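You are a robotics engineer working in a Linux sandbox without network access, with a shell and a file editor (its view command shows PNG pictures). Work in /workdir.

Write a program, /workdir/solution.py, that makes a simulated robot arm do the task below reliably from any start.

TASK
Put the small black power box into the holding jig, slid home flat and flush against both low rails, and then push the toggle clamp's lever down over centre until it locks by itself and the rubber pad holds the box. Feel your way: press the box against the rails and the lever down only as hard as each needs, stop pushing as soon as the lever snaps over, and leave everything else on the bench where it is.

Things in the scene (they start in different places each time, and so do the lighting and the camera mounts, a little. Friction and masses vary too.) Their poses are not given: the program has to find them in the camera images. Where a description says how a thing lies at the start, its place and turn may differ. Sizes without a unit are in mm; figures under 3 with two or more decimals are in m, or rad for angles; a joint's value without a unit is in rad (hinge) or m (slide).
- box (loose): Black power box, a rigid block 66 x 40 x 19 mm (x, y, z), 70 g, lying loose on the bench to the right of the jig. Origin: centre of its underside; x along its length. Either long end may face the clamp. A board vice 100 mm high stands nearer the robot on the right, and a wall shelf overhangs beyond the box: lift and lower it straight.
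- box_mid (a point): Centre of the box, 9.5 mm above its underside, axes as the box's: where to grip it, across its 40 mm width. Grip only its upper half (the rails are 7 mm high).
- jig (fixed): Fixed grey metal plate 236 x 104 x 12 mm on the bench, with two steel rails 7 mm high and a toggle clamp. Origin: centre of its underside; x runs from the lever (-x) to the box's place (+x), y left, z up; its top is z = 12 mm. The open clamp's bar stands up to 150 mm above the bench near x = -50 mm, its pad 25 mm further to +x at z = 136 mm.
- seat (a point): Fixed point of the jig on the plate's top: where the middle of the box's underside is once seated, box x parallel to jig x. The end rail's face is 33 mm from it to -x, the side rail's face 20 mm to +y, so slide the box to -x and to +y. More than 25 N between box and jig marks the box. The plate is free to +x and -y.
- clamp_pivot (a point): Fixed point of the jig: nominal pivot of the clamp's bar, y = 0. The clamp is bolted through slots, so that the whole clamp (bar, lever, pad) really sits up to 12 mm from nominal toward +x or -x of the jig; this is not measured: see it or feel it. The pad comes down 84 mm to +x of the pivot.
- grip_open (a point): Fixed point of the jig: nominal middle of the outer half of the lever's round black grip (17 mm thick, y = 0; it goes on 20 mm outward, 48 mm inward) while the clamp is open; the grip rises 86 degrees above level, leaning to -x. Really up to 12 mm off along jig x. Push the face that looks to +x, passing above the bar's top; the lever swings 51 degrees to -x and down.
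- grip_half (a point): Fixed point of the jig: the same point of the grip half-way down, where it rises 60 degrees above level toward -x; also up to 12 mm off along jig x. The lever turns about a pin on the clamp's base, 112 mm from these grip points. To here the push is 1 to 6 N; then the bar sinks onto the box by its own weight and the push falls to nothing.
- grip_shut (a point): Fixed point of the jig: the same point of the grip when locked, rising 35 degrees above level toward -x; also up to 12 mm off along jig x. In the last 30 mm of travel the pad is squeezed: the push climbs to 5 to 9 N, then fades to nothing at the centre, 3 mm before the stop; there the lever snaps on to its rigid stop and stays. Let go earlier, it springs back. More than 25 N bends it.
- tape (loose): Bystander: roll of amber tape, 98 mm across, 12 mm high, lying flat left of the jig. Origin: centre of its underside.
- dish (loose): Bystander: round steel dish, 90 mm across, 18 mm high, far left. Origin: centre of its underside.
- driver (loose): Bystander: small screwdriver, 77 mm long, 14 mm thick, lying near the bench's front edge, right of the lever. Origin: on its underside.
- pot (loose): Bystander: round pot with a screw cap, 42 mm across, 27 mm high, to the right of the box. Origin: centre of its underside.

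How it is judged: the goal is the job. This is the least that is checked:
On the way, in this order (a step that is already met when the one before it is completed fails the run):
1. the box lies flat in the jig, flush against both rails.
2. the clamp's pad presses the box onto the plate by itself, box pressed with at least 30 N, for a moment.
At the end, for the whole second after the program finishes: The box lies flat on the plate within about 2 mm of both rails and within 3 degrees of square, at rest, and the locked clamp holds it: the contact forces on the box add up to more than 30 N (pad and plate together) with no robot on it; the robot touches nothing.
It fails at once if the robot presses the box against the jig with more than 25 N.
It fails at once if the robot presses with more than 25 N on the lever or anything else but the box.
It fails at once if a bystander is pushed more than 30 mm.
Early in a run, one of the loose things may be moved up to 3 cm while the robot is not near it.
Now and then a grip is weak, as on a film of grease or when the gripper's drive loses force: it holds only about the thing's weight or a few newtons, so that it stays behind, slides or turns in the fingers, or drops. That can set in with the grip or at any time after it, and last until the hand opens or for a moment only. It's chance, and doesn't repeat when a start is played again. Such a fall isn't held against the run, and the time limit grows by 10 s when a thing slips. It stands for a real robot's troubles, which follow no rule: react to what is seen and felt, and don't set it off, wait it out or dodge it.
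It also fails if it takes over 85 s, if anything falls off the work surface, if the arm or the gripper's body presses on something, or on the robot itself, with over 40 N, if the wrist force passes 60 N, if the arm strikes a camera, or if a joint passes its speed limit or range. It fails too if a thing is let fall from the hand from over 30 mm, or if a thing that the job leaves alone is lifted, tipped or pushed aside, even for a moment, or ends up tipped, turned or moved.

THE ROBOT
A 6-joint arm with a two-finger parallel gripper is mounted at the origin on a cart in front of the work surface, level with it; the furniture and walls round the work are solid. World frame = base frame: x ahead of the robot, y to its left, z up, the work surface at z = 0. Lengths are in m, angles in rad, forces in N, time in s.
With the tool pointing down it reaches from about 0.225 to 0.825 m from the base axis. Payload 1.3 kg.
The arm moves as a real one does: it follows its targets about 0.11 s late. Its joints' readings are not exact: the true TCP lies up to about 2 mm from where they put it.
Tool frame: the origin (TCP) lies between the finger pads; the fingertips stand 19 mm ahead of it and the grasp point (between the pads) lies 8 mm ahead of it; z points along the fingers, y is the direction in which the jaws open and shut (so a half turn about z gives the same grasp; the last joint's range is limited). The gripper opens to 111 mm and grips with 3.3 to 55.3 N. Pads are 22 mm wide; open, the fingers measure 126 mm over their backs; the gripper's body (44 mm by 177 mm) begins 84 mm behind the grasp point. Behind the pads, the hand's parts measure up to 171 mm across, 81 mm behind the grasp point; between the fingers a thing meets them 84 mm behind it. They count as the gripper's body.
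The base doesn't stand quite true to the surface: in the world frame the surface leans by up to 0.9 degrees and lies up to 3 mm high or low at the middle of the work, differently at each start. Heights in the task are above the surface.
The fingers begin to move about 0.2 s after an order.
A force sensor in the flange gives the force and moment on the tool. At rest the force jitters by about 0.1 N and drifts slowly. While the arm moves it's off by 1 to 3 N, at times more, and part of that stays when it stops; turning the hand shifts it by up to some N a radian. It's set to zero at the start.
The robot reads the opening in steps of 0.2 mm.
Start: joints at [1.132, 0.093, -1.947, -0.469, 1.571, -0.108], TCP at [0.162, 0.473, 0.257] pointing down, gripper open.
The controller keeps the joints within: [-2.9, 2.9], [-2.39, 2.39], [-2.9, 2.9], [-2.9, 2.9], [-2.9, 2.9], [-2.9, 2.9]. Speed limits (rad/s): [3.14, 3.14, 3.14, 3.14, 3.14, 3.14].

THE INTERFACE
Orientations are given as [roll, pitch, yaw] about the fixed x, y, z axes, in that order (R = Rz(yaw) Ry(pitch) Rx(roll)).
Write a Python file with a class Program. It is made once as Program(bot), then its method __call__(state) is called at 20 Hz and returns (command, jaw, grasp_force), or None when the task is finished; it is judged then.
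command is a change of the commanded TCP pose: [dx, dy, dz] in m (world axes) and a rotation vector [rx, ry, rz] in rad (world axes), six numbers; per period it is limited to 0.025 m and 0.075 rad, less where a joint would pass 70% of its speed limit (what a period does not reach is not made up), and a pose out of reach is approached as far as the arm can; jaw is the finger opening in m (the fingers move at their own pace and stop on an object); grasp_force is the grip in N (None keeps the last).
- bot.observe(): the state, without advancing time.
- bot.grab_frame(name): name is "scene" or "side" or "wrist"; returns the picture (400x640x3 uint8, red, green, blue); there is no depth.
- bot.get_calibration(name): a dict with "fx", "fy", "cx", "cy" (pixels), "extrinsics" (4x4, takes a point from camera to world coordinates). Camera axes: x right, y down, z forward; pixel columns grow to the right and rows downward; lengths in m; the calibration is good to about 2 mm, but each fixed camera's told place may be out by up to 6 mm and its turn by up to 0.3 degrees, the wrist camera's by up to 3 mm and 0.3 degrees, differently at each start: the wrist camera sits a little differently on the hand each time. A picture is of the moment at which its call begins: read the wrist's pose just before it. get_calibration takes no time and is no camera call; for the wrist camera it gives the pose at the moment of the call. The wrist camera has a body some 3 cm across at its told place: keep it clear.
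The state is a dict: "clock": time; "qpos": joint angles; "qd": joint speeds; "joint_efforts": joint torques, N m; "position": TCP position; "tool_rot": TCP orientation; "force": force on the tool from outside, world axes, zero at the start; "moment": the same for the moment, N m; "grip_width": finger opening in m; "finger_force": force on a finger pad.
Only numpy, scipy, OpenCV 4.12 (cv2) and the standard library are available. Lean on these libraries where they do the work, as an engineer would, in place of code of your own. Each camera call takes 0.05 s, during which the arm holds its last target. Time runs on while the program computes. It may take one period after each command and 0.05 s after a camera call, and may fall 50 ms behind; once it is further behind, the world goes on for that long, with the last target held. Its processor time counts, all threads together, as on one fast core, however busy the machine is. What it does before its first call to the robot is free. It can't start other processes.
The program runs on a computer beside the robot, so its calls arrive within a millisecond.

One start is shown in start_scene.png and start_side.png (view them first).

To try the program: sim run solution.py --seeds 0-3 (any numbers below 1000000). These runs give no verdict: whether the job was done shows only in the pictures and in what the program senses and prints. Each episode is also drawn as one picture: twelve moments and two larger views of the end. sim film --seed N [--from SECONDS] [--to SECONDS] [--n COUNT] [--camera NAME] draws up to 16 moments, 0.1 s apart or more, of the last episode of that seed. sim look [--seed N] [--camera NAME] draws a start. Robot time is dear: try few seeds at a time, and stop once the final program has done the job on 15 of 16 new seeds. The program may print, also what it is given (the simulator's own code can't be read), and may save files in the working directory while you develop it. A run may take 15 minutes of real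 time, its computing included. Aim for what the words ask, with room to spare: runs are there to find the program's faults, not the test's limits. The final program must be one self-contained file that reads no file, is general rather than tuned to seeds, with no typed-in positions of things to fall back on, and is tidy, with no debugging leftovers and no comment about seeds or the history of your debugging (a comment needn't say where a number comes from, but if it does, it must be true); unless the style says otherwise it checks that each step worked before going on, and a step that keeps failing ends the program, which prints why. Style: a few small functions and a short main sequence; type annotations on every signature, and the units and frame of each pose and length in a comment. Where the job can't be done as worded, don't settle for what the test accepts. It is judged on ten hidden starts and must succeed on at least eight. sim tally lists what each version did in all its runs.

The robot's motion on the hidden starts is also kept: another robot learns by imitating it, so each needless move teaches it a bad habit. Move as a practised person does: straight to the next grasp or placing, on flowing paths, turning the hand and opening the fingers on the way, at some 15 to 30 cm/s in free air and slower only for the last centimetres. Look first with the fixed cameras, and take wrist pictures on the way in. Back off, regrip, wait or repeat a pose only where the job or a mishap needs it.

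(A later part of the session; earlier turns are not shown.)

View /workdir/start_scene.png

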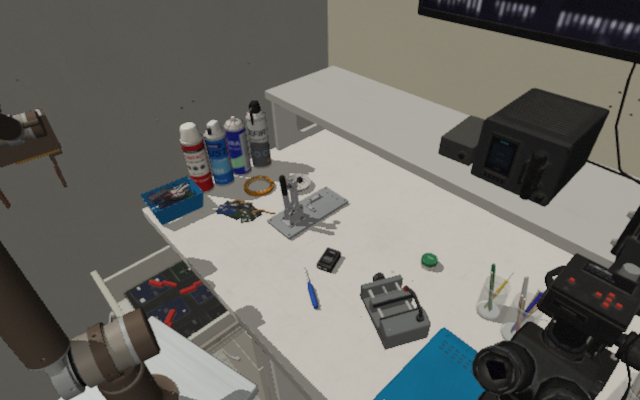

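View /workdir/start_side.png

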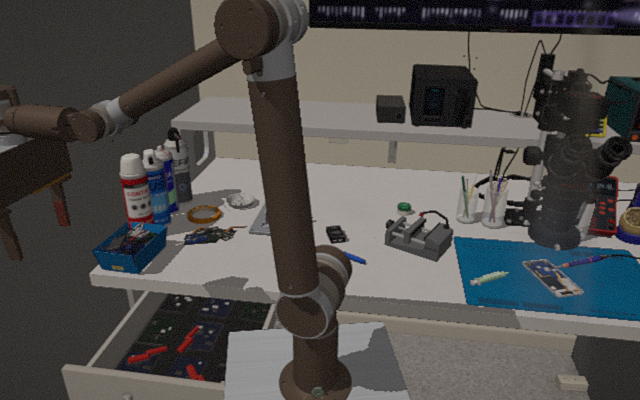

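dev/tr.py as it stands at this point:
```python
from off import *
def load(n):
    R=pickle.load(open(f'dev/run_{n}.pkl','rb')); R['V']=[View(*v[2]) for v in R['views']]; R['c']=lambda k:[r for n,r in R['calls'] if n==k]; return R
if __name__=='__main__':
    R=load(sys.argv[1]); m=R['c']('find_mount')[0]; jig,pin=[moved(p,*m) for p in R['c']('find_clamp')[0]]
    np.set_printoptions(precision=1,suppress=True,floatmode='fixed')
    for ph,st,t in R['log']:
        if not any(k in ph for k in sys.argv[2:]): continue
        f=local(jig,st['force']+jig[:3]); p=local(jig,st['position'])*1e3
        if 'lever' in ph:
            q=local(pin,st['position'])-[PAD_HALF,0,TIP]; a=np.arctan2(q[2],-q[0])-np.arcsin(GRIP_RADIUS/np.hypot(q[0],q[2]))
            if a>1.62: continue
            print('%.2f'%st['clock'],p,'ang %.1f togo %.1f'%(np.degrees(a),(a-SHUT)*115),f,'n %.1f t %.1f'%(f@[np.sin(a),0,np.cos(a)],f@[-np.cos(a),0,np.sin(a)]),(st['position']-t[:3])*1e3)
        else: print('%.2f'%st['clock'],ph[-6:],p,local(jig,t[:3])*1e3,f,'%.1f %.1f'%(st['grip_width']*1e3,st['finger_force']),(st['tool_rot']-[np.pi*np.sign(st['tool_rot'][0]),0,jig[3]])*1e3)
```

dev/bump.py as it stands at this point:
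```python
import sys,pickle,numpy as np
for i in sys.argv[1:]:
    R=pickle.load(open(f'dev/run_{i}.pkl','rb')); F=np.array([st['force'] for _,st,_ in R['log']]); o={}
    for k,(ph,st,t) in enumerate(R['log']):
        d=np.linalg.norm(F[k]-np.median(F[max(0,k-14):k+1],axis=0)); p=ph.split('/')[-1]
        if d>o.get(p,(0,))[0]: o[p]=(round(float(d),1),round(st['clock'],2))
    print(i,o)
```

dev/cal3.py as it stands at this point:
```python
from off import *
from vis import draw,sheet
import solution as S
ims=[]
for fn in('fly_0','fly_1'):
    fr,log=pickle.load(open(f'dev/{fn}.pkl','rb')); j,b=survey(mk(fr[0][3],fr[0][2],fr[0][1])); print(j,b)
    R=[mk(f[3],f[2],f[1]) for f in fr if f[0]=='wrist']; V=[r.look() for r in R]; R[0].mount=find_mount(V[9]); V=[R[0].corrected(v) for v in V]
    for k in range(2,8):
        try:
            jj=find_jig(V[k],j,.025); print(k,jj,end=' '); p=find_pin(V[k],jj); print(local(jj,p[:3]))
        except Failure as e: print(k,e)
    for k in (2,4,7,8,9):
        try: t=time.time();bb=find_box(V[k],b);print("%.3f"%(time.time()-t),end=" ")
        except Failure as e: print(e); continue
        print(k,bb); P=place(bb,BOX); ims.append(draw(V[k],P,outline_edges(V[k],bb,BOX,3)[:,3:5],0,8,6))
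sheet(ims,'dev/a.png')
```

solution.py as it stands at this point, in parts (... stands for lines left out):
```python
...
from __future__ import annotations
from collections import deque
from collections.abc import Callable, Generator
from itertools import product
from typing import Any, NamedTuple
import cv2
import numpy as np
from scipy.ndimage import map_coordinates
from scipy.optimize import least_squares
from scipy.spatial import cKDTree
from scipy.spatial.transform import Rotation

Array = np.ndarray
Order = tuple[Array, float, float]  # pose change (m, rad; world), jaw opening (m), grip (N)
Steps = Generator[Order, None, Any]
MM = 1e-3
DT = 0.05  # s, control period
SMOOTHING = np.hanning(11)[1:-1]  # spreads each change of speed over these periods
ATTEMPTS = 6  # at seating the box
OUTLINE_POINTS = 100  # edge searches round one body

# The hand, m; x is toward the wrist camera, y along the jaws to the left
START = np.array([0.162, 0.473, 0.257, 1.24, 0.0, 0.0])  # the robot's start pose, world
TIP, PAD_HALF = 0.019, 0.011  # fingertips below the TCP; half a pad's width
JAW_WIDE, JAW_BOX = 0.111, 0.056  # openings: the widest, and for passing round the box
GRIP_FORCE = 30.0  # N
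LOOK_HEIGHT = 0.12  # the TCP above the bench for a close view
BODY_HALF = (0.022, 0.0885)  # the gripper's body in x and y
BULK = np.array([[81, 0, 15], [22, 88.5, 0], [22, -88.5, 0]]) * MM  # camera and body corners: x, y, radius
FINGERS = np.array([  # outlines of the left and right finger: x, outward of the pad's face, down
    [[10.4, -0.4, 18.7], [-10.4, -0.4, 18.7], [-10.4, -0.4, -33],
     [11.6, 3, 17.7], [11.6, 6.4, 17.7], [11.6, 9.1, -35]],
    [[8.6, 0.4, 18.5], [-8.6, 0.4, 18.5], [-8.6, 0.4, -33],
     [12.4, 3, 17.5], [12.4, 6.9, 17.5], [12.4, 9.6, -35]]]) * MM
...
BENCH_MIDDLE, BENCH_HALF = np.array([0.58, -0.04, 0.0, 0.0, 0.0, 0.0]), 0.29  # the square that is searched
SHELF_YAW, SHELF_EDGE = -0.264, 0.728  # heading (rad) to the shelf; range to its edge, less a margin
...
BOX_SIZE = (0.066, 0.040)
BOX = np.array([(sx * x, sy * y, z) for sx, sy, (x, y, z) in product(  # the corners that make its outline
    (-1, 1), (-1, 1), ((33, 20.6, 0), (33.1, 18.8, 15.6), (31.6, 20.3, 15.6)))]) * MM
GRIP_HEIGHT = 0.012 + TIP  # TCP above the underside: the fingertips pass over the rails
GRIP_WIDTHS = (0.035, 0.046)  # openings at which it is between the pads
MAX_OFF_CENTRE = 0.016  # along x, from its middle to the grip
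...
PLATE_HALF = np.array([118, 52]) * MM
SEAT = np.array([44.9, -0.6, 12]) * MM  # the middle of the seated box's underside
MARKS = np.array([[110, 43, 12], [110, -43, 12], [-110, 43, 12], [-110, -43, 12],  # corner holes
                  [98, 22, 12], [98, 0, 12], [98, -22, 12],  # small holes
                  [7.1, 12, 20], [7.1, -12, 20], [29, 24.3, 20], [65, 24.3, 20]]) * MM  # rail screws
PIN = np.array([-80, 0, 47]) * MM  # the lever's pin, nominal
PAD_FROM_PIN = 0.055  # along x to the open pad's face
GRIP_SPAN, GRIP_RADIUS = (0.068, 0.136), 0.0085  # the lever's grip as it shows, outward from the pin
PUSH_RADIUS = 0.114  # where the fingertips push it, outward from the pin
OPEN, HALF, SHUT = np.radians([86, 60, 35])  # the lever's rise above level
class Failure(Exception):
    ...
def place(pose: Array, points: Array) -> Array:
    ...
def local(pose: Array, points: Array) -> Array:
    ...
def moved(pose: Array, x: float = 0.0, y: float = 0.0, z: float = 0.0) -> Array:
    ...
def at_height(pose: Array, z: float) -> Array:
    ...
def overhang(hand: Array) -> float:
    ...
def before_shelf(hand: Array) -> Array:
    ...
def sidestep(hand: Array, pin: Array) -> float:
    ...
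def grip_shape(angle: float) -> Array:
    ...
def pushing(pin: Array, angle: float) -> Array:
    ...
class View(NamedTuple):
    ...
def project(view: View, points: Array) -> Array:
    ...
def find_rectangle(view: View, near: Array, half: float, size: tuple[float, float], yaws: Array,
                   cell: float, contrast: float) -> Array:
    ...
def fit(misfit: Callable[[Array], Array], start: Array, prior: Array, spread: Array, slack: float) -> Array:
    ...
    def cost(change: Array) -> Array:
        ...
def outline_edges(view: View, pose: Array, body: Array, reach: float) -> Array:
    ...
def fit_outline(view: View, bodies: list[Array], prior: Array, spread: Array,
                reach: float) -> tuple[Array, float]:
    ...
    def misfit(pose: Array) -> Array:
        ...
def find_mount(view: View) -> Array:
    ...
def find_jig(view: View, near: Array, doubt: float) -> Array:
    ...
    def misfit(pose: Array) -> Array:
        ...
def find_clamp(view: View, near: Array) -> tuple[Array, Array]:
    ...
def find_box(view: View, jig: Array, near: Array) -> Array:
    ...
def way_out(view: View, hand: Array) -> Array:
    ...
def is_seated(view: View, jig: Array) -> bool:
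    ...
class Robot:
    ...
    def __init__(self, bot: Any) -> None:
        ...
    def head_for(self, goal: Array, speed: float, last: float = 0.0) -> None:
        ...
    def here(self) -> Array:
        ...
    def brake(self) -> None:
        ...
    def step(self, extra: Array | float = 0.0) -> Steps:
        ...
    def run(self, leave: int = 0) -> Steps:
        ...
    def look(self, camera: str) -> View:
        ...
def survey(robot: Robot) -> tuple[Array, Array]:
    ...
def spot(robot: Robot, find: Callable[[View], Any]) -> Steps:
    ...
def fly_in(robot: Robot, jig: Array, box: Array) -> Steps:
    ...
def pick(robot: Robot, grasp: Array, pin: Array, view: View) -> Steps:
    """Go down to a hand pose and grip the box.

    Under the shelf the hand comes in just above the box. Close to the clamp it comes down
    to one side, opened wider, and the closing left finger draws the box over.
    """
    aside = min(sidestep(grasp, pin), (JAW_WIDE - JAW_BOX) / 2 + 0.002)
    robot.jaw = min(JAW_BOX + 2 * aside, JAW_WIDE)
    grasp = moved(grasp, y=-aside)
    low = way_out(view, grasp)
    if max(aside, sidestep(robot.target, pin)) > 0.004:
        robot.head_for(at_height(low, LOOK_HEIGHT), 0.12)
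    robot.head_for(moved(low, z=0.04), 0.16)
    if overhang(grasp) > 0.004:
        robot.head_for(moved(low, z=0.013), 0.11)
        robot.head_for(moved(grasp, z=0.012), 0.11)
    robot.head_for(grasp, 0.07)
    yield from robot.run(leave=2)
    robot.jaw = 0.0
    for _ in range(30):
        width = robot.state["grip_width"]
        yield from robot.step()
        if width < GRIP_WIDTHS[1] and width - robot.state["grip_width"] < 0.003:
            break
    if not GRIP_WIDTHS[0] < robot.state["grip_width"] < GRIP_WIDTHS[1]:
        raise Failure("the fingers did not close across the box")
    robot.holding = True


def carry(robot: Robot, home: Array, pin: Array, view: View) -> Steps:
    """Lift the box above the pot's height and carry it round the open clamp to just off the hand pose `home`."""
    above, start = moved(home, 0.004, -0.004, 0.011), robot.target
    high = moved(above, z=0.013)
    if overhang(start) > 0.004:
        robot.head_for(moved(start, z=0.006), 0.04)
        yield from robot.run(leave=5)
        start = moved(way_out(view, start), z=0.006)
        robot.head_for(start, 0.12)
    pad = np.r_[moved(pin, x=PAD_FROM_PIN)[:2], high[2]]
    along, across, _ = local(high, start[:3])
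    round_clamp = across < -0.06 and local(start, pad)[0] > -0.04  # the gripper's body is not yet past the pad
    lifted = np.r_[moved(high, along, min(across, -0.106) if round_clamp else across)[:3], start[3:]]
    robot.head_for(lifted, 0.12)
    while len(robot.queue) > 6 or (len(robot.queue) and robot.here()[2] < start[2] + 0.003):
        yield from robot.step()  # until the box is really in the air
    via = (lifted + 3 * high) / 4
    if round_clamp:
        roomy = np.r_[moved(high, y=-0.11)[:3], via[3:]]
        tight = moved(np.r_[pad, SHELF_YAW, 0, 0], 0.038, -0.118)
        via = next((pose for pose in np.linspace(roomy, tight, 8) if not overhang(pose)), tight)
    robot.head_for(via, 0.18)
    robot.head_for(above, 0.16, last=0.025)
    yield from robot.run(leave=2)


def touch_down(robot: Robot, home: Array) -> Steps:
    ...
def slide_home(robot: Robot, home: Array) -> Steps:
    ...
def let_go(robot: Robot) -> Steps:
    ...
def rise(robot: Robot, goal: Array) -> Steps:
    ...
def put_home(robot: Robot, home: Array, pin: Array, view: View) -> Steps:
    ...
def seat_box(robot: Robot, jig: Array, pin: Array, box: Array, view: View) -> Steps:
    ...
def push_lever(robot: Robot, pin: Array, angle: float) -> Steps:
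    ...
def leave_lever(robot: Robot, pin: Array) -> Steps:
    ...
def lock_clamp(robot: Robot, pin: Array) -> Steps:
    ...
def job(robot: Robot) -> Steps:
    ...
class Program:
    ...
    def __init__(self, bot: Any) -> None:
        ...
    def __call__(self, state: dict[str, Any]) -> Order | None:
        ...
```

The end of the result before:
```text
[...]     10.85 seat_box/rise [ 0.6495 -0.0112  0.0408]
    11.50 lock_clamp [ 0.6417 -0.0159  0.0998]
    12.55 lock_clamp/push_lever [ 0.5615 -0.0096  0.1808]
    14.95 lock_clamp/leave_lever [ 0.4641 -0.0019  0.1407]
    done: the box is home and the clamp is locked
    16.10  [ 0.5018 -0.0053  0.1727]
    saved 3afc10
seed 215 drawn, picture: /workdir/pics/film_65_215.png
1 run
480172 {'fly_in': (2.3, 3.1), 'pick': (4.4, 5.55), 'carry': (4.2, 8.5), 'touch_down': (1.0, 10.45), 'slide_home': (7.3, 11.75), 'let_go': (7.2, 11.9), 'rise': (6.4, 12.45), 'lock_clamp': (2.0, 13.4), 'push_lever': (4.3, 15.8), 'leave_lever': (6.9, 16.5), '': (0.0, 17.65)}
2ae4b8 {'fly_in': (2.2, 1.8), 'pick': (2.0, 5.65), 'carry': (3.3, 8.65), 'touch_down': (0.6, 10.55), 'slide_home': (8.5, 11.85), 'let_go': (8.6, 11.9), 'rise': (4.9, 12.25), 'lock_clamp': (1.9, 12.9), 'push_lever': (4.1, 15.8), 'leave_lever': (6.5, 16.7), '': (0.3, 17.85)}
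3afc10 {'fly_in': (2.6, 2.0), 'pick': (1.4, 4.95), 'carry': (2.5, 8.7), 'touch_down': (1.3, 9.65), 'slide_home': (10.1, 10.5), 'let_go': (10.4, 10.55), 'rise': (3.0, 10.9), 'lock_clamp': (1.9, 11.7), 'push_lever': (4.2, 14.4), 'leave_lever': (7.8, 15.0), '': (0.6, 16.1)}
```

```bash
cd /workdir && sim film --seed 277 --from 4.9 --to 8.7 --n 9 --camera wrist;  sim film --seed 215 --from 4.6 --to 7.6 --n 6 --camera wrist; python3 dev/tr.py 480172 pick | sed -n 8,45p
```

View /workdir/pics/part_2_277.png

View /workdir/pics/part_3_215.png

```text
picture: /workdir/pics/part_2_277.png
picture: /workdir/pics/part_3_215.png
5.15 x/pick [  56.9 -329.1  114.3] [  53.5 -316.8   94.8] [ 3.6 -1.9  0.7] 56.0 0.0 [  0.5  -8.9 139.6]
5.20 x/pick [  57.6 -327.8  110.6] [  53.4 -312.2   88.5] [ 4.1 -2.6  0.5] 56.0 0.0 [ -2.8 -11.1 134.8]
5.25 x/pick [  56.6 -325.6  104.2] [  53.3 -308.0   82.3] [ 3.7 -1.1  0.1] 56.0 0.0 [ -4.7  -7.8 129.4]
5.30 x/pick [  55.1 -322.9   96.8] [  53.2 -304.4   76.2] [ 4.1 -2.0 -0.3] 56.0 0.0 [-10.6  -1.2 125.2]
5.35 x/pick [  55.2 -317.1   90.3] [  53.2 -301.6   70.3] [ 3.8 -1.8 -0.8] 56.0 0.0 [ -5.3  -2.6 122.1]
5.40 x/pick [  55.9 -310.6   84.4] [  53.2 -299.8   64.5] [ 3.1 -1.6  0.4] 56.0 0.0 [  1.7  -6.2 120.3]
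5.45 x/pick [  56.1 -305.9   78.3] [  53.2 -298.8   59.0] [ 3.9 -1.9 -0.2] 56.0 0.0 [ -2.4  -4.5 120.9]
5.50 x/pick [  56.3 -300.6   72.3] [  53.6 -298.6   54.0] [ 3.5 -0.9  0.7] 56.0 0.0 [ -4.4  -3.4 123.4]
5.55 x/pick [  56.7 -295.3   66.3] [  54.7 -299.2   49.8] [3.1 2.6 0.4] 56.0 0.0 [  5.9  -6.4 123.7]
5.60 x/pick [  55.9 -296.5   60.5] [  56.7 -300.3   46.5] [ 2.8 -0.8 -0.0] 56.0 0.0 [  1.8  -3.4 120.4]
5.65 x/pick [  55.8 -298.2   55.2] [  59.6 -302.0   44.3] [ 3.1 -2.2  0.5] 56.0 0.0 [ -0.5  -1.2 117.6]
5.70 x/pick [  55.6 -299.9   50.4] [  63.4 -304.3   43.1] [ 4.0 -2.1  1.0] 56.0 0.0 [ -5.7   2.6 116.8]
5.75 x/pick [  55.2 -300.4   45.2] [  67.8 -306.9   42.5] [ 1.5 -2.4 -0.6] 56.0 0.0 [ -6.6   9.6 117.0]
5.80 x/pick [  57.5 -299.6   41.6] [  72.6 -309.7   42.3] [ 2.4 -1.7 -1.1] 56.0 0.0 [ -0.7  10.1 118.1]
5.85 x/pick [  63.0 -299.0   41.3] [  77.5 -312.6   42.3] [ 2.3 -1.0 -0.4] 56.0 0.0 [  7.3   2.2 119.8]
5.90 x/pick [  68.6 -302.5   42.2] [  82.4 -315.4   42.2] [ 3.3 -1.5  0.7] 56.0 0.0 [  2.5  -0.9 119.7]
5.95 x/pick [  73.4 -306.2   42.2] [  87.2 -318.3   42.1] [ 4.1 -2.0  0.6] 56.0 0.0 [  2.3  -1.9 118.3]
6.00 x/pick [  78.0 -309.5   41.8] [  92.1 -321.1   42.0] [ 3.2 -2.2 -0.0] 56.0 0.0 [  1.1  -0.9 117.8]
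6.05 x/pick [  82.7 -312.3   41.6] [  96.9 -323.9   41.9] [ 3.8 -2.1 -0.3] 56.0 0.0 [  1.0  -0.7 117.8]
6.10 x/pick [  87.7 -314.9   41.6] [ 101.3 -326.5   41.4] [ 2.9 -2.3  0.5] 56.0 0.0 [  1.8  -1.2 118.0]
6.15 x/pick [  92.8 -317.2   41.5] [ 105.1 -328.8   40.5] [ 2.9 -1.8  0.7] 56.0 0.0 [  4.4  -2.5 117.9]
6.20 x/pick [  97.5 -319.9   41.3] [ 108.0 -330.5   38.9] [ 3.1 -2.4  0.3] 56.0 0.0 [  4.7  -2.9 117.8]
6.25 x/pick [ 101.8 -322.4   40.8] [ 110.0 -331.6   36.9] [ 3.4 -2.5  0.1] 56.0 0.0 [  4.6  -3.4 117.6]
6.30 x/pick [ 105.5 -324.7   39.9] [ 111.1 -332.3   34.6] [ 3.7 -2.1  0.3] 56.0 0.0 [  4.5  -3.6 117.5]
6.35 x/pick [ 108.2 -326.6   38.3] [ 111.5 -332.5   32.5] [ 4.1 -1.7  0.5] 56.0 0.0 [  4.1  -3.0 117.4]
6.40 x/pick [ 110.0 -328.2   36.3] [ 111.6 -332.6   31.0] [ 4.0 -1.4  0.4] 56.0 0.0 [  3.4  -2.0 117.1]
6.45 x/pick [ 110.8 -329.4   34.1] [ 111.6 -332.6   30.1] [ 3.9 -2.2 -0.0] 56.0 0.0 [  3.1  -0.6 116.6]
6.50 x/pick [ 111.0 -330.2   32.0] [ 111.6 -332.6   29.8] [ 3.7 -1.7  0.3] 56.0 0.0 [  3.3   1.6 116.2]
6.55 x/pick [ 110.7 -330.5   30.2] [ 111.6 -332.6   29.7] [ 3.6 -1.8 -0.1] 56.0 0.0 [  3.8   3.7 115.9]
6.60 x/pick [ 110.7 -330.9   29.3] [ 111.6 -332.6   29.7] [ 3.2 -1.7 -0.4] 56.0 0.0 [  3.7   4.5 115.6]
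6.65 x/pick [ 111.0 -331.2   29.2] [ 111.6 -332.6   29.7] [ 3.6 -1.8 -0.1] 56.0 0.0 [  3.0   3.4 115.4]
6.70 x/pick [ 111.4 -331.6   29.6] [ 111.6 -332.6   29.7] [ 3.8 -2.0  0.2] 56.0 0.0 [  2.1   1.9 115.2]
6.75 x/pick [ 111.8 -331.9   30.0] [ 111.6 -332.6   29.7] [ 3.6 -1.8 -0.0] 52.5 0.0 [  1.5   0.9 115.0]
6.80 x/pick [ 111.8 -332.1   30.0] [ 111.6 -332.6   29.7] [ 3.5 -1.5  0.1] 46.3 0.0 [  1.1   0.6 114.8]
6.85 x/pick [ 111.8 -332.3   30.0] [ 111.6 -332.6   29.7] [ 3.5 -1.7  0.0] 40.4 30.1 [  0.7   0.8 114.7]
```

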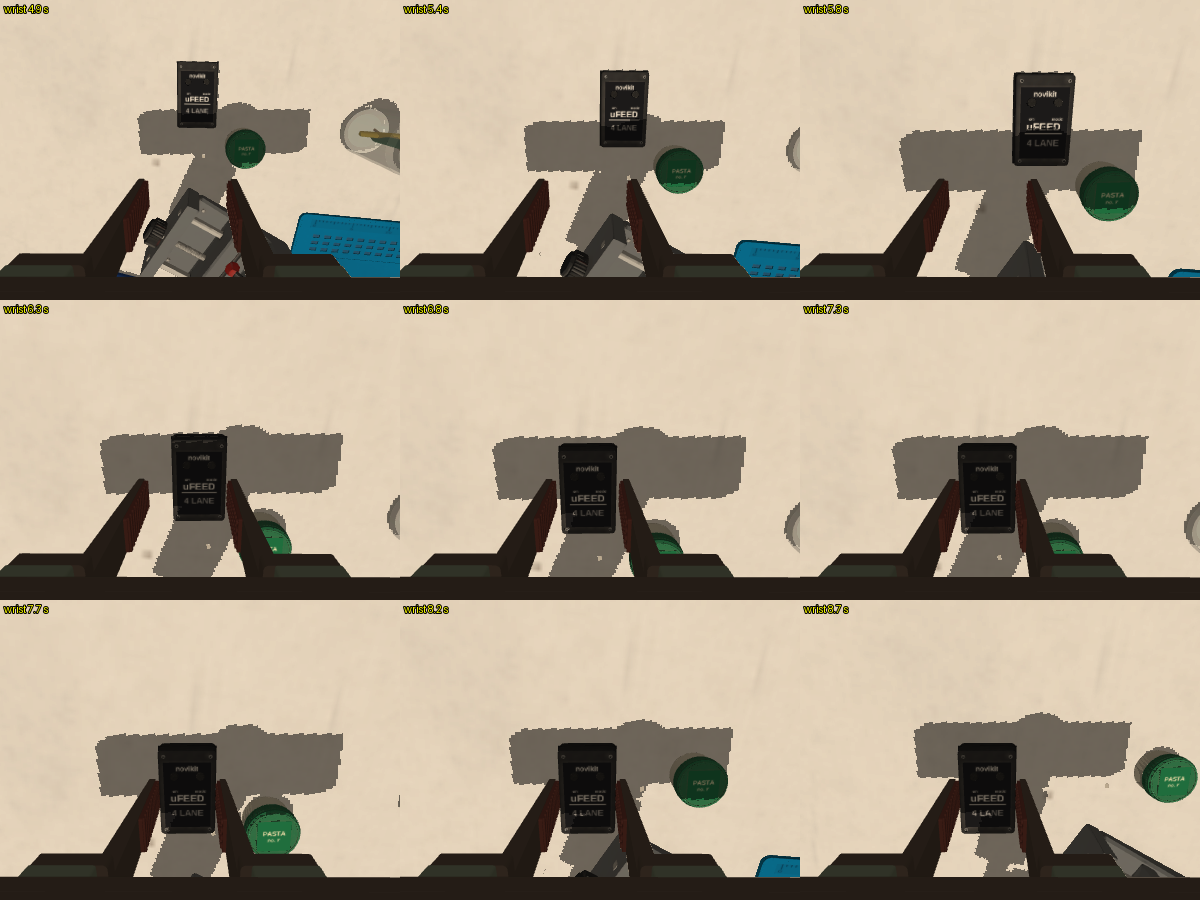

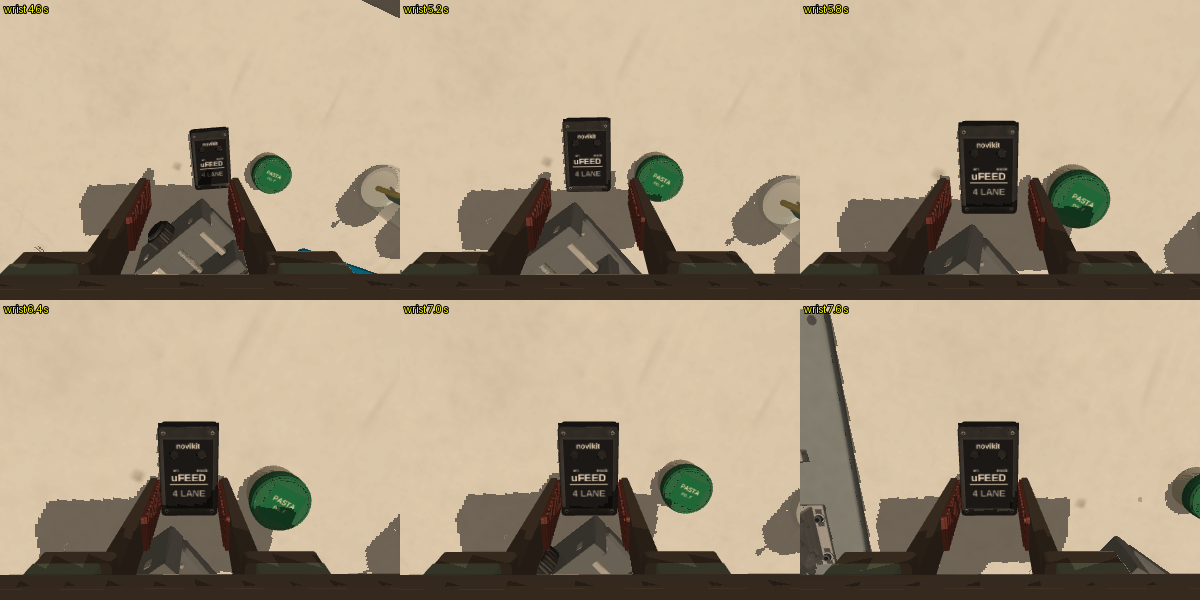

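```bash
cd /workdir && cat > dev/p.py <<'E'
exec(open('dev/ed.py').read())
rep('''        robot.head_for(moved(grasp, z=0.012), 0.11)
''','''        robot.head_for(moved(grasp, z=0.012), 0.11)
        yield from robot.run(leave=5)  # the fingers line up with the box before they sink
''')
open('solution.py','w').write(s)
E
python3 dev/p.py && python3 -c "import solution" && for p in "277 -.05" "202 -.12" "251 -.03"; do set -- $p; (cat solution.py dev/hook.py; echo "DROP_Y=[$2]"; sed '/^_push=/,$d' dev/fault.py) > dev/f.py; sim run dev/f.py --seeds $1; done | tee dev/out.txt; python3 dev/bump.py $(awk '/saved/{print $2}' dev/out.txt); python3 dev/tr.py 480172 pick | sed -n 26,42p
```

```text
seed 277: ran (22.5 s)
  peaks (forces smoothed over 0.04 s; joint_speed as a share of its limit): {'wrist_N': 8.42, 'joint_speed': 0.21}
  printed:
       survey (array([ 0.606 ,  0.018 ,  0.    , -0.2618]), array([ 0.6143, -0.3154,  0.    , -0.1309])) 218 ms
    0.00 fly_in [0.1589 0.4695 0.2528]
       find_clamp (array([ 0.6115,  0.0298,  0.0011, -0.2784,  0.0008,  0.0003]), array([ 0.5361,  0.0496,  0.0482, -0.2784,  0.0008,  0.0003])) 128 ms
       find_box [ 0.6276 -0.3208 -0.0003 -0.1638  0.      0.    ] 69 ms
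       find_mount [ 0.001  -0.0021 -0.0009] 40 ms
       way_out [-0.0541  0.0408  0.    ]
    4.75 seat_box/pick [ 0.5718 -0.291   0.128 ]
    7.05 seat_box/put_home/carry [ 0.628  -0.3229  0.03  ]
       way_out [-0.0541  0.0408  0.    ]
    INJECT drop at [ 0.0473 -0.0446  0.0651]
    trying again: the box slipped out of the fingers
    10.45 seat_box/rise [0.6569 0.0072 0.0553]
       find_box [ 0.6557 -0.0035  0.0134 -0.2859  0.      0.    ] 70 ms
       way_out [-0.0015  0.      0.    ]
    11.05 seat_box/pick [0.6573 0.0092 0.0999]
    12.60 seat_box/put_home/carry [ 0.6559 -0.0035  0.0451]
    13.60 seat_box/put_home/slide_home/touch_down [0.6578 0.0106 0.0597]
    14.25 seat_box/put_home/slide_home [0.6597 0.0097 0.0453]
    15.50 seat_box/let_go [0.6568 0.0158 0.0464]
    15.80 seat_box/rise [0.6551 0.0207 0.0448]
    16.40 lock_clamp [0.6453 0.0213 0.0957]
    17.50 lock_clamp/push_lever [0.556  0.0404 0.1813]
    20.05 lock_clamp/leave_lever [0.4625 0.0672 0.1421]
    done: the box is home and the clamp is locked
    21.20  [0.4993 0.0578 0.174 ]
    saved 480172
seed 277 drawn, picture: /workdir/pics/film_66_277.png
1 run
seed 202: ran (25.85 s)
  peaks (forces smoothed over 0.04 s; joint_speed as a share of its limit): {'wrist_N': 7.67, 'joint_speed': 0.2}
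  printed:
       survey (array([0.59  , 0.058 , 0.    , 0.1047]), array([ 0.6131, -0.31  ,  0.    , -0.2618])) 217 ms
    0.00 fly_in [0.1592 0.4694 0.2528]
       find_clamp (array([ 0.5953,  0.0654, -0.0016,  0.113 ,  0.0006, -0.0002]), array([ 0.5102,  0.0553,  0.0454,  0.113 ,  0.0006, -0.0002])) 102 ms
       find_box [ 0.6019 -0.2919 -0.0019 -0.2809  0.      0.    ] 67 ms
       find_mount [ 0.0033 -0.0021 -0.0006] 38 ms
       way_out [-0.0285  0.      0.    ]
    4.55 seat_box/pick [ 0.5698 -0.2824  0.1276]
    6.45 seat_box/put_home/carry [ 0.606  -0.2932  0.0292]
       way_out [-0.0285 -0.      0.    ]
    INJECT drop at [ 0.0165 -0.1169  0.07  ]
    trying again: the box slipped out of the fingers
    9.50 seat_box/rise [0.6415 0.0325 0.0576]
       find_box [ 0.6316 -0.0028 -0.0004  0.1129  0.      0.    ] 71 ms
       way_out [0. 0. 0.]
    10.10 seat_box/pick [0.6426 0.0388 0.0999]
    11.80 seat_box/put_home/carry [ 0.632  -0.0026  0.0313]
    13.10 seat_box/put_home/touch_down [0.6524 0.0529 0.0533]
    trying again: the box was askew in the fingers
    13.70 seat_box/let_go [0.6556 0.0532 0.0434]
    13.95 seat_box/rise [0.6555 0.0534 0.0425]
       find_box [0.657  0.0545 0.011  0.1073 0.     0.    ] 60 ms
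       way_out [0. 0. 0.]
    14.60 seat_box/pick [0.6555 0.0541 0.0991]
    16.15 seat_box/put_home/carry [0.6576 0.0542 0.0428]
    17.15 seat_box/put_home/slide_home/touch_down [0.6505 0.0648 0.0597]
    17.75 seat_box/put_home/slide_home [0.6492 0.0649 0.0428]
    18.75 seat_box/let_go [0.645  0.0694 0.0438]
    19.05 seat_box/rise [0.642  0.0732 0.0413]
    19.70 lock_clamp [0.6278 0.0686 0.1012]
    20.75 lock_clamp/push_lever [0.5336 0.0566 0.1786]
    23.35 lock_clamp/leave_lever [0.4354 0.0445 0.1376]
    done: the box is home and the clamp is locked
    24.55  [0.4753 0.0491 0.1722]
    saved e65258
seed 202 drawn, picture: /workdir/pics/film_67_202.png
1 run
seed 251: ran (20.55 s)
  peaks (forces smoothed over 0.04 s; joint_speed as a share of its limit): {'wrist_N': 7.44, 'joint_speed': 0.3}
  printed:
       survey (array([ 0.63  ,  0.046 ,  0.    , -0.0524]), array([ 0.4446, -0.0872,  0.    ,  0.2618])) 219 ms
    0.00 fly_in [0.1642 0.4701 0.2497]
       find_clamp (array([ 0.6279,  0.049 ,  0.0023, -0.0751, -0.0002, -0.0001]), array([ 0.5484,  0.0554,  0.0492, -0.0751, -0.0002, -0.0001])) 135 ms
       find_box [ 0.436  -0.1059  0.0028  0.2704  0.      0.    ] 44 ms
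       find_mount [-0.0013  0.0001 -0.0021] 32 ms
       way_out [0. 0. 0.]
    4.10 seat_box/pick [ 0.4587 -0.0828  0.1395]
    5.75 seat_box/put_home/carry [ 0.4285 -0.1086  0.0323]
    INJECT drop at [ 0.0337 -0.0296  0.0554]
    8.60 seat_box/put_home/slide_home/touch_down [0.668  0.0378 0.0553]
    trying again: the box slipped out of the fingers
    8.70 seat_box/rise [0.6687 0.0389 0.0546]
       find_box [ 0.6719  0.038   0.0136 -0.071   0.      0.    ] 64 ms
       way_out [0. 0. 0.]
    9.30 seat_box/pick [0.6678 0.0398 0.0994]
    10.80 seat_box/put_home/carry [0.6658 0.0372 0.0454]
    11.80 seat_box/put_home/slide_home/touch_down [0.6683 0.0413 0.0595]
    12.45 seat_box/put_home/slide_home [0.6706 0.0414 0.0454]
    13.40 seat_box/let_go [0.6651 0.0463 0.0461]
    13.70 seat_box/rise [0.6638 0.0505 0.0451]
    14.30 lock_clamp [0.6556 0.0476 0.0961]
    15.40 lock_clamp/push_lever [0.5673 0.0515 0.1814]
    18.05 lock_clamp/leave_lever [0.4689 0.0616 0.1404]
    done: the box is home and the clamp is locked
    19.25  [0.5084 0.0584 0.1752]
    saved cf8816
seed 251 drawn, picture: /workdir/pics/film_68_251.png
1 run
480172 {'fly_in': (2.3, 3.1), 'pick': (4.4, 5.55), 'carry': (3.7, 8.65), 'rise': (7.6, 15.9), 'touch_down': (0.8, 13.7), 'slide_home': (9.5, 15.25), 'let_go': (7.6, 15.75), 'lock_clamp': (1.7, 16.5), 'push_lever': (4.2, 19.4), 'leave_lever': (6.0, 20.1), '': (0.4, 21.2)}
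e65258 {'fly_in': (2.7, 0.65), 'pick': (2.7, 15.0), 'carry': (3.7, 7.7), 'rise': (7.8, 19.15), 'touch_down': (1.0, 13.65), 'let_go': (6.3, 19.0), 'slide_home': (8.3, 18.65), 'lock_clamp': (1.5, 19.8), 'push_lever': (4.8, 22.7), 'leave_lever': (6.3, 23.35), '': (0.3, 24.55)}
cf8816 {'fly_in': (3.7, 0.35), 'pick': (2.3, 9.7), 'carry': (7.0, 11.15), 'touch_down': (0.9, 8.6), 'rise': (4.6, 13.95), 'slide_home': (9.0, 13.35), 'let_go': (8.4, 13.4), 'lock_clamp': (1.5, 14.4), 'push_lever': (4.6, 17.3), 'leave_lever': (7.7, 18.1), '': (0.5, 19.25)}
6.05 x/pick [  82.7 -312.3   41.6] [  96.9 -323.9   41.9] [ 3.8 -2.1 -0.3] 56.0 0.0 [  1.0  -0.7 117.8]
6.10 x/pick [  87.7 -314.9   41.6] [ 101.3 -326.5   41.9] [ 2.9 -2.3  0.5] 56.0 0.0 [  1.8  -1.2 118.0]
6.15 x/pick [  92.7 -317.2   41.5] [ 105.1 -328.8   41.8] [ 2.9 -1.8  0.7] 56.0 0.0 [  4.4  -2.4 117.9]
6.20 x/pick [  97.4 -319.9   41.4] [ 108.0 -330.5   41.7] [ 3.1 -2.4  0.2] 56.0 0.0 [  4.8  -2.6 117.8]
6.25 x/pick [ 101.6 -322.4   41.3] [ 110.0 -331.6   41.3] [ 3.5 -2.4 -0.1] 56.0 0.0 [  4.9  -2.7 117.6]
6.30 x/pick [ 105.2 -324.6   41.2] [ 111.1 -332.3   40.4] [ 3.7 -2.1  0.1] 56.0 0.0 [  4.9  -2.7 117.5]
6.35 x/pick [ 108.0 -326.5   41.0] [ 111.5 -332.5   38.9] [ 4.0 -1.7  0.3] 56.0 0.0 [  4.4  -2.3 117.4]
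6.40 x/pick [ 109.9 -328.2   40.7] [ 111.6 -332.6   36.8] [ 3.9 -1.4  0.4] 56.0 0.0 [  3.4  -2.1 117.1]
6.45 x/pick [ 111.2 -329.5   40.0] [ 111.6 -332.6   34.6] [ 3.8 -2.1  0.2] 56.0 0.0 [  2.5  -2.1 116.7]
6.50 x/pick [ 111.7 -330.3   38.6] [ 111.6 -332.6   32.5] [ 3.7 -1.7  0.6] 56.0 0.0 [  2.3  -1.0 116.3]
6.55 x/pick [ 111.3 -330.6   36.3] [ 111.6 -332.6   31.0] [ 3.8 -1.7  0.2] 56.0 0.0 [  3.0   1.8 116.0]
6.60 x/pick [ 110.9 -330.9   33.7] [ 111.6 -332.6   30.1] [ 3.2 -1.6 -0.6] 56.0 0.0 [  3.4   3.8 115.7]
6.65 x/pick [ 111.1 -331.2   31.9] [ 111.6 -332.6   29.8] [ 3.6 -1.7 -0.2] 56.0 0.0 [  3.2   3.5 115.4]
6.70 x/pick [ 111.4 -331.6   30.9] [ 111.6 -332.6   29.7] [ 3.9 -2.0  0.3] 56.0 0.0 [  2.4   2.5 115.2]
6.75 x/pick [ 111.5 -331.8   30.2] [ 111.6 -332.6   29.7] [ 3.6 -1.9 -0.1] 56.0 0.0 [  1.9   2.0 115.0]
6.80 x/pick [ 111.5 -332.0   29.9] [ 111.6 -332.6   29.7] [ 3.5 -1.5  0.1] 56.0 0.0 [  1.6   1.7 114.8]
6.85 x/pick [ 111.6 -332.2   29.9] [ 111.6 -332.6   29.7] [ 3.5 -1.8  0.2] 56.0 0.0 [  1.2   1.2 114.7]
```

```bash
cd /workdir && python3 dev/tr.py cf8816 pick carry | awk '$1>10.3 && $1<11.6'; sim film --seed 251 --from 4.3 --to 9.3 --n 9 --camera wrist
```

View /workdir/pics/part_4_251.png

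```text
10.35 x/pick [39.7 -8.8 49.8] [39.2 -7.7 44.8] [-3.7  0.3 -0.0] 56.0 0.0 [0.1 0.5 2.5]
10.40 x/pick [39.6 -9.1 47.7] [39.2 -7.7 44.5] [-3.3  0.3 -0.5] 56.0 0.0 [0.2 0.7 2.0]
10.45 x/pick [39.7 -9.4 46.2] [39.2 -7.7 44.4] [-3.2  0.4 -0.5] 56.0 0.0 [0.1 0.6 1.6]
10.50 x/pick [39.8 -9.7 45.5] [39.2 -7.7 44.4] [-3.4  0.3 -0.1] 56.0 0.0 [-0.7  0.3  1.4]
10.55 x/pick [ 39.9 -10.0  45.2] [39.2 -7.7 44.4] [-3.6  0.2 -0.1] 56.0 0.0 [-2.9 -0.2  1.7]
10.60 x/pick [40.0 -9.9 45.2] [39.2 -7.7 44.4] [-3.6  0.2  0.1] 56.0 0.0 [-2.3 -0.6  1.6]
10.65 x/pick [ 40.0 -10.0  45.2] [39.2 -7.7 44.4] [-3.5  0.1  0.1] 52.5 0.0 [-2.6 -0.7  1.5]
10.70 x/pick [40.0 -9.9 45.2] [39.2 -7.7 44.4] [-3.5 -0.4  0.2] 46.3 0.4 [-2.4 -0.8  1.6]
10.75 x/pick [40.0 -9.0 45.2] [39.2 -7.7 44.4] [-3.6  0.3 -0.2] 40.4 30.0 [ 2.1 -0.5  1.6]
10.80 /carry [40.0 -9.0 45.2] [39.2 -7.7 44.5] [-3.7  0.2  0.1] 40.4 30.0 [ 2.0 -0.5  1.7]
10.85 /carry [40.0 -9.0 45.2] [39.2 -7.7 45.0] [-3.7  0.1  0.2] 40.4 30.0 [ 2.2 -0.6  1.5]
10.90 /carry [40.0 -9.0 45.2] [39.2 -7.7 46.3] [-3.7  0.2 -0.0] 40.4 30.0 [ 2.0 -0.5  1.6]
10.95 /carry [40.0 -9.0 45.2] [39.2 -7.7 48.5] [-3.5  0.0 -0.0] 40.4 30.0 [ 2.2 -0.6  1.6]
11.00 /carry [40.0 -9.0 45.2] [39.2 -7.7 51.8] [-3.7  0.1 -0.1] 40.4 30.0 [ 2.1 -0.6  1.6]
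11.05 /carry [39.9 -9.0 45.2] [39.2 -7.7 55.7] [-3.2 -0.1  0.8] 40.4 30.0 [1.7 0.4 1.7]
11.10 /carry [39.0 -8.8 45.2] [39.2 -7.7 59.6] [-0.1  0.6 -3.3] 40.4 30.0 [1.3 4.1 1.2]
11.15 /carry [38.8 -9.3 46.8] [39.2 -7.7 62.9] [ 2.7  1.0 -3.1] 40.4 30.0 [-1.7  5.4 -7.9]
11.20 /carry [ 38.7 -10.0  50.8] [39.2 -7.7 65.2] [ 1.7  0.3 -1.8] 40.4 30.0 [-4.8  4.7 -6.0]
11.25 /carry [ 37.2 -10.7  54.1] [39.4 -7.5 66.3] [-3.5 -1.0  0.1] 40.4 30.0 [-9.0  8.9 -1.3]
11.30 /carry [35.8 -9.7 55.4] [39.7 -7.2 66.4] [-3.0 -0.0 -1.3] 40.4 30.0 [-6.5 13.8  0.0]
11.35 /carry [35.5 -8.8 57.9] [40.1 -6.7 65.7] [-3.8  0.1 -1.1] 40.4 30.0 [-4.1 13.7  1.0]
11.40 /carry [36.5 -8.0 60.5] [40.6 -6.2 64.3] [-3.7 -0.1  0.2] 40.4 30.0 [-2.2 10.4  1.6]
11.45 /carry [37.7 -7.5 62.2] [41.1 -5.6 62.5] [-4.1 -0.6 -0.1] 40.4 30.0 [-1.9  7.3  2.2]
11.50 /carry [38.6 -7.0 62.8] [41.5 -5.2 60.5] [-3.6 -0.2 -1.0] 40.4 30.0 [-1.5  5.9  2.8]
11.55 /carry [39.1 -6.4 63.3] [41.7 -4.9 58.4] [-3.6 -0.7 -1.0] 40.4 30.0 [-1.2  4.6  2.1]
picture: /workdir/pics/part_4_251.png
```

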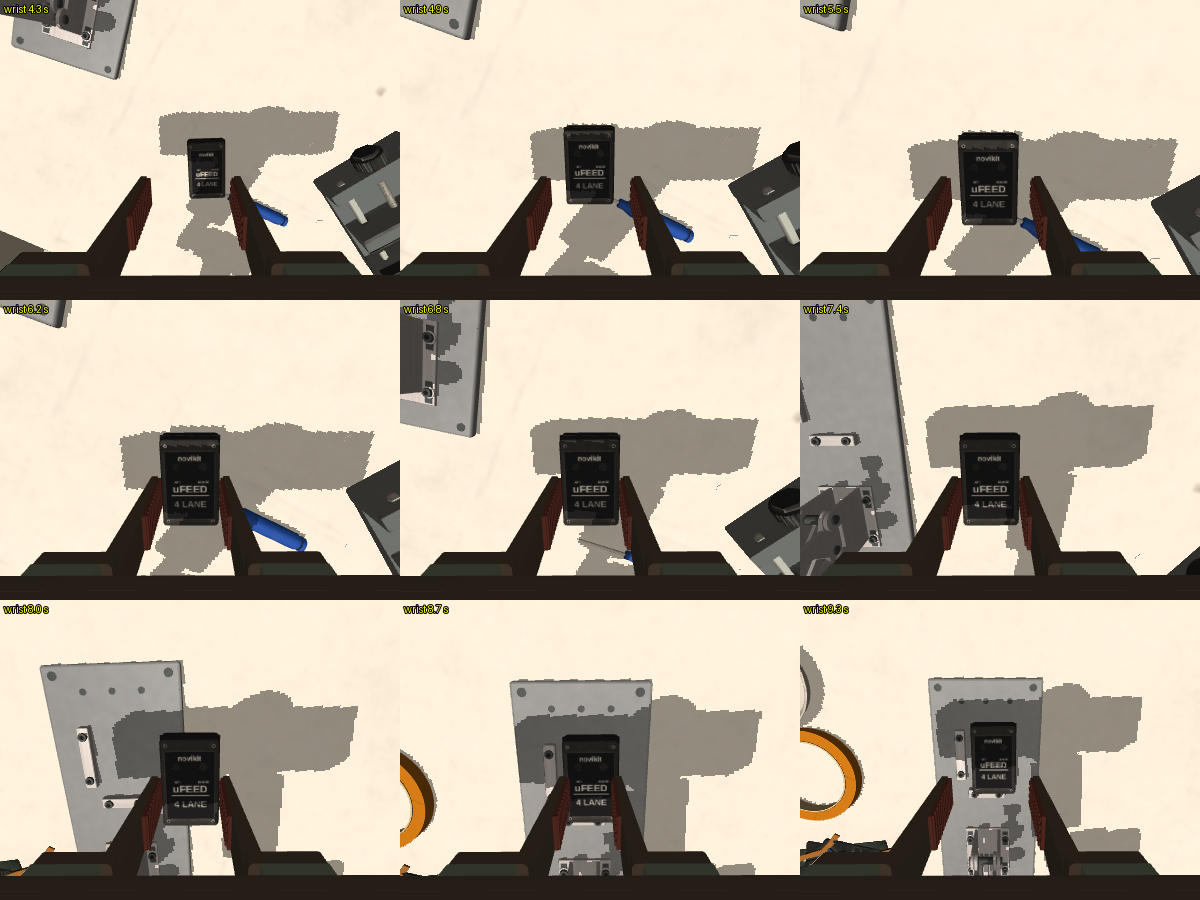

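```bash
cd /workdir && cat > dev/p.py <<'E'
exec(open('dev/ed.py').read())
rep('''    high = moved(above, z=0.013)
''','')
rep('''    pad = np.r_[moved(pin, x=PAD_FROM_PIN)[:2], high[2]]
    along, across, _ = local(high, start[:3])
    round_clamp = across < -0.06 and local(start, pad)[0] > -0.04  # the gripper's body is not yet past the pad
''','''    along, across, _ = local(above, start[:3])
    on_bench = across < -0.06
    high = moved(above, z=0.013 if on_bench else 0.0)  # passes over the pot
    pad = np.r_[moved(pin, x=PAD_FROM_PIN)[:2], high[2]]
    round_clamp = on_bench and local(start, pad)[0] > -0.04  # the gripper's body is not yet past the pad
''')
rep('''"""Lift the box above the pot's height and carry it round the open clamp to just off the hand pose `home`."""''','''"""Lift the box and carry it round the open clamp to just off the hand pose `home` that seats it."""''')
open('solution.py','w').write(s)
E
python3 dev/p.py && python3 -c "import solution" && awk 'length>115' solution.py; python3 -m pyflakes solution.py; sim run solution.py --seeds 300-303
```

```text
seed 300: ran (16.4 s)
  peaks (forces smoothed over 0.04 s; joint_speed as a share of its limit): {'wrist_N': 8.08, 'joint_speed': 0.2}
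  printed:
    done: the box is home and the clamp is locked
seed 301: ran (36.65 s)
  peaks (forces smoothed over 0.04 s; joint_speed as a share of its limit): {'wrist_N': 8.84, 'joint_speed': 0.24}
  printed:
    trying again: the box is not flush against both rails
    trying again: the box is not flush against both rails
    trying again: the box is not flush against both rails
    trying again: the box is not flush against both rails
    trying again: the box is not flush against both rails
    trying again: the box is not flush against both rails
    stopped: the box will not stay home against both rails
seed 302: ran (16.7 s)
  peaks (forces smoothed over 0.04 s; joint_speed as a share of its limit): {'wrist_N': 7.39, 'joint_speed': 0.21}
  printed:
    done: the box is home and the clamp is locked
seed 303: ran (17.0 s)
  peaks (forces smoothed over 0.04 s; joint_speed as a share of its limit): {'wrist_N': 6.67, 'joint_speed': 0.2}
  printed:
    done: the box is home and the clamp is locked
seed 300 drawn, picture: /workdir/pics/film_72_300.png
seed 301 drawn, picture: /workdir/pics/film_72_301.png
seed 302 drawn, picture: /workdir/pics/film_72_302.png
seed 303 drawn, picture: /workdir/pics/film_72_303.png
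4 run
```

View /workdir/pics/film_72_301.png

```bash
cd /workdir && cat solution.py dev/hook.py > dev/t.py && sed -i 's/^ATTEMPTS = 6/ATTEMPTS = 2/' dev/t.py && sim run dev/t.py --seeds 301; cat dev/ev2.py
```

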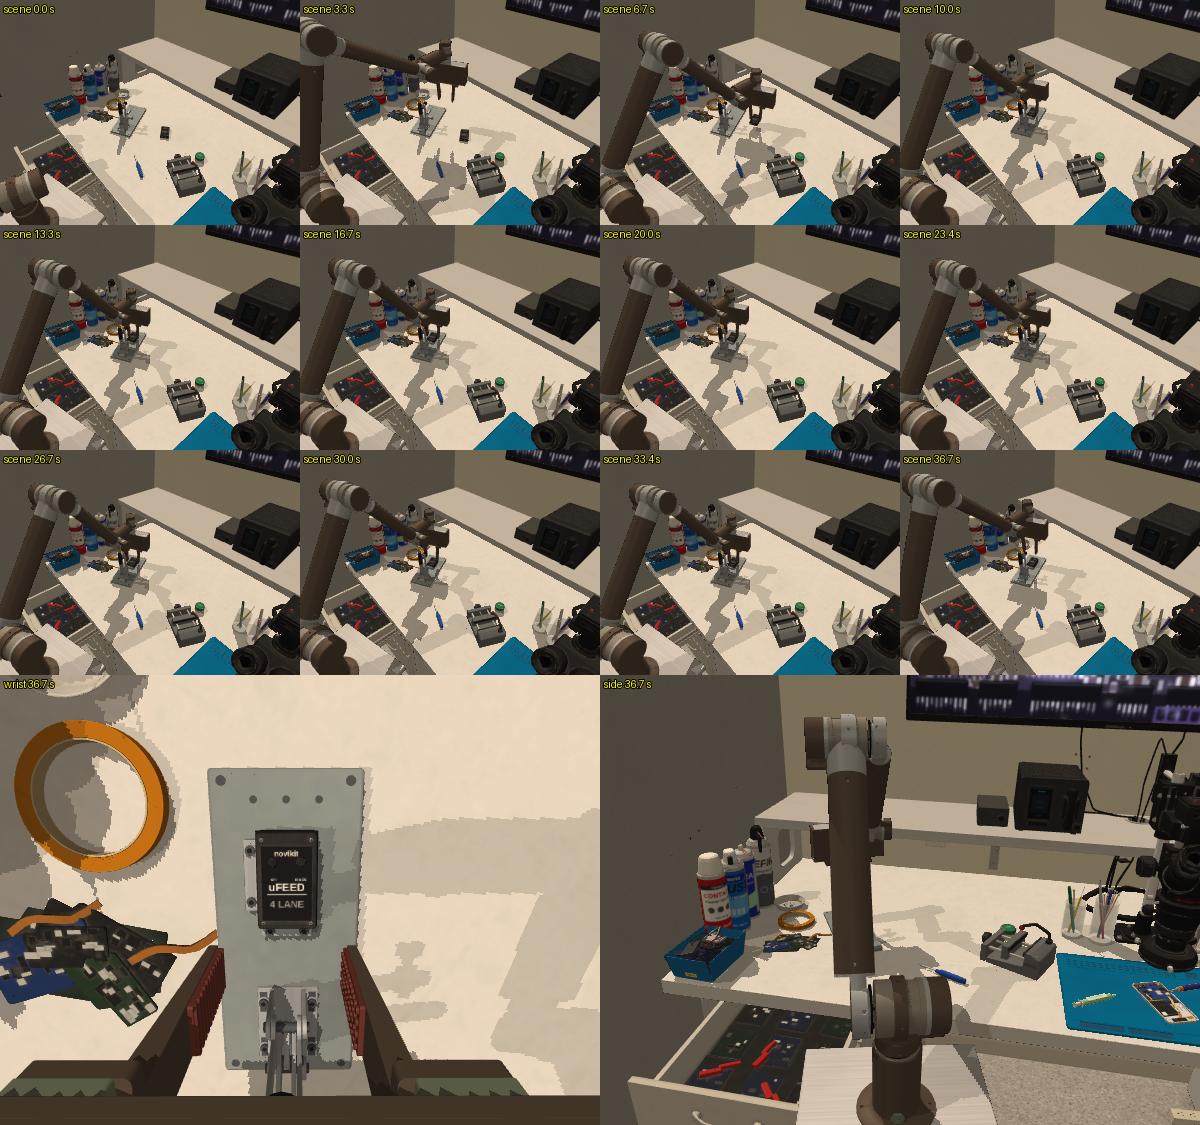

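```text
seed 301: ran (16.75 s)
  peaks (forces smoothed over 0.04 s; joint_speed as a share of its limit): {'wrist_N': 8.78, 'joint_speed': 0.24}
  printed:
       survey (array([0.598 , 0.074 , 0.    , 0.2618]), array([ 0.6198, -0.1309,  0.    ,  0.3927])) 240 ms
    0.00 fly_in [0.1586 0.4723 0.2496]
       find_clamp (array([ 0.5957,  0.0831, -0.0028,  0.2475,  0.0001,  0.0001]), array([0.5152, 0.0619, 0.0442, 0.2475, 0.0001, 0.0001])) 115 ms
       find_box [ 0.597  -0.1298 -0.001   0.4486  0.      0.    ] 64 ms
       find_mount [ 0.0023 -0.0015 -0.0009] 36 ms
       way_out [0. 0. 0.]
    3.90 seat_box/pick [ 0.6144 -0.1179  0.1324]
    5.55 seat_box/put_home/carry [ 0.6002 -0.1304  0.0298]
    7.85 seat_box/put_home/slide_home/touch_down [0.6474 0.0849 0.051 ]
    8.50 seat_box/put_home/slide_home [0.649  0.0912 0.0414]
    9.40 seat_box/let_go [0.6432 0.0932 0.0423]
    9.70 seat_box/rise [0.6402 0.0968 0.04  ]
    trying again: the box is not flush against both rails
    10.35 seat_box/let_go [0.6276 0.0904 0.1002]
       find_box [0.643  0.0926 0.0087 0.2429 0.     0.    ] 68 ms
       way_out [0. 0. 0.]
    10.45 seat_box/pick [0.6253 0.0894 0.115 ]
    12.10 seat_box/put_home/carry [0.6439 0.0928 0.0407]
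    12.90 seat_box/put_home/slide_home/touch_down [0.6439 0.0928 0.0458]
    13.55 seat_box/put_home/slide_home [0.6474 0.0895 0.0406]
    14.35 seat_box/let_go [0.6435 0.0934 0.0418]
    14.65 seat_box/rise [0.6401 0.0969 0.039 ]
    trying again: the box is not flush against both rails
    15.30 seat_box/let_go [0.6284 0.0903 0.1008]
       find_box [0.6431 0.0925 0.0089 0.2436 0.     0.    ] 77 ms
    stopped: the box will not stay home against both rails
    15.40  [0.626  0.0893 0.1156]
    saved 94ce1d
seed 301 drawn, picture: /workdir/pics/film_73_301.png
1 run
from tr import *
import glob,os,solution as S
np.set_printoptions(precision=1,suppress=True,linewidth=170)
fo=S.fit_outline; A=[]
def spy(*a): r=fo(*a); A.append(round(float(r[1]),2)); return r
S.fit_outline=spy
for f in sorted(glob.glob('dev/run_*.pkl'),key=os.path.getmtime):
    R=load(f[8:14]); V=[v for v,w in zip(R['V'],R['views']) if w[0]=='wrist']; j,b=R['c']('survey')[0]; A.clear()
    j,p=find_clamp(V[0],j); find_box(V[1],j,b); m=find_mount(V[1]); j=moved(j,*m); print(f[8:14],'pin,pin,box,mount',A,end=' '); A.clear()
    for v in V[2:]:
        if not R['c']('find_clamp'): v=v._replace(eye=v.eye+place(v.hand,m)-v.hand[:3])
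        try: print(is_seated(v,j),A[-1],end='; ')
        except Failure: print('nojig',end='; ')
    # false-positive test: pretend that the seat is elsewhere
    s0=S.SEAT.copy(); fp=[]
    for d in ([2,0],[5,0],[9,0],[15,0],[0,-2],[0,-6],[0,-12]):
        S.SEAT=s0-np.r_[d,0]*MM; fp.append(int(is_seated(v,j)))
    S.SEAT=s0; print(fp)
```

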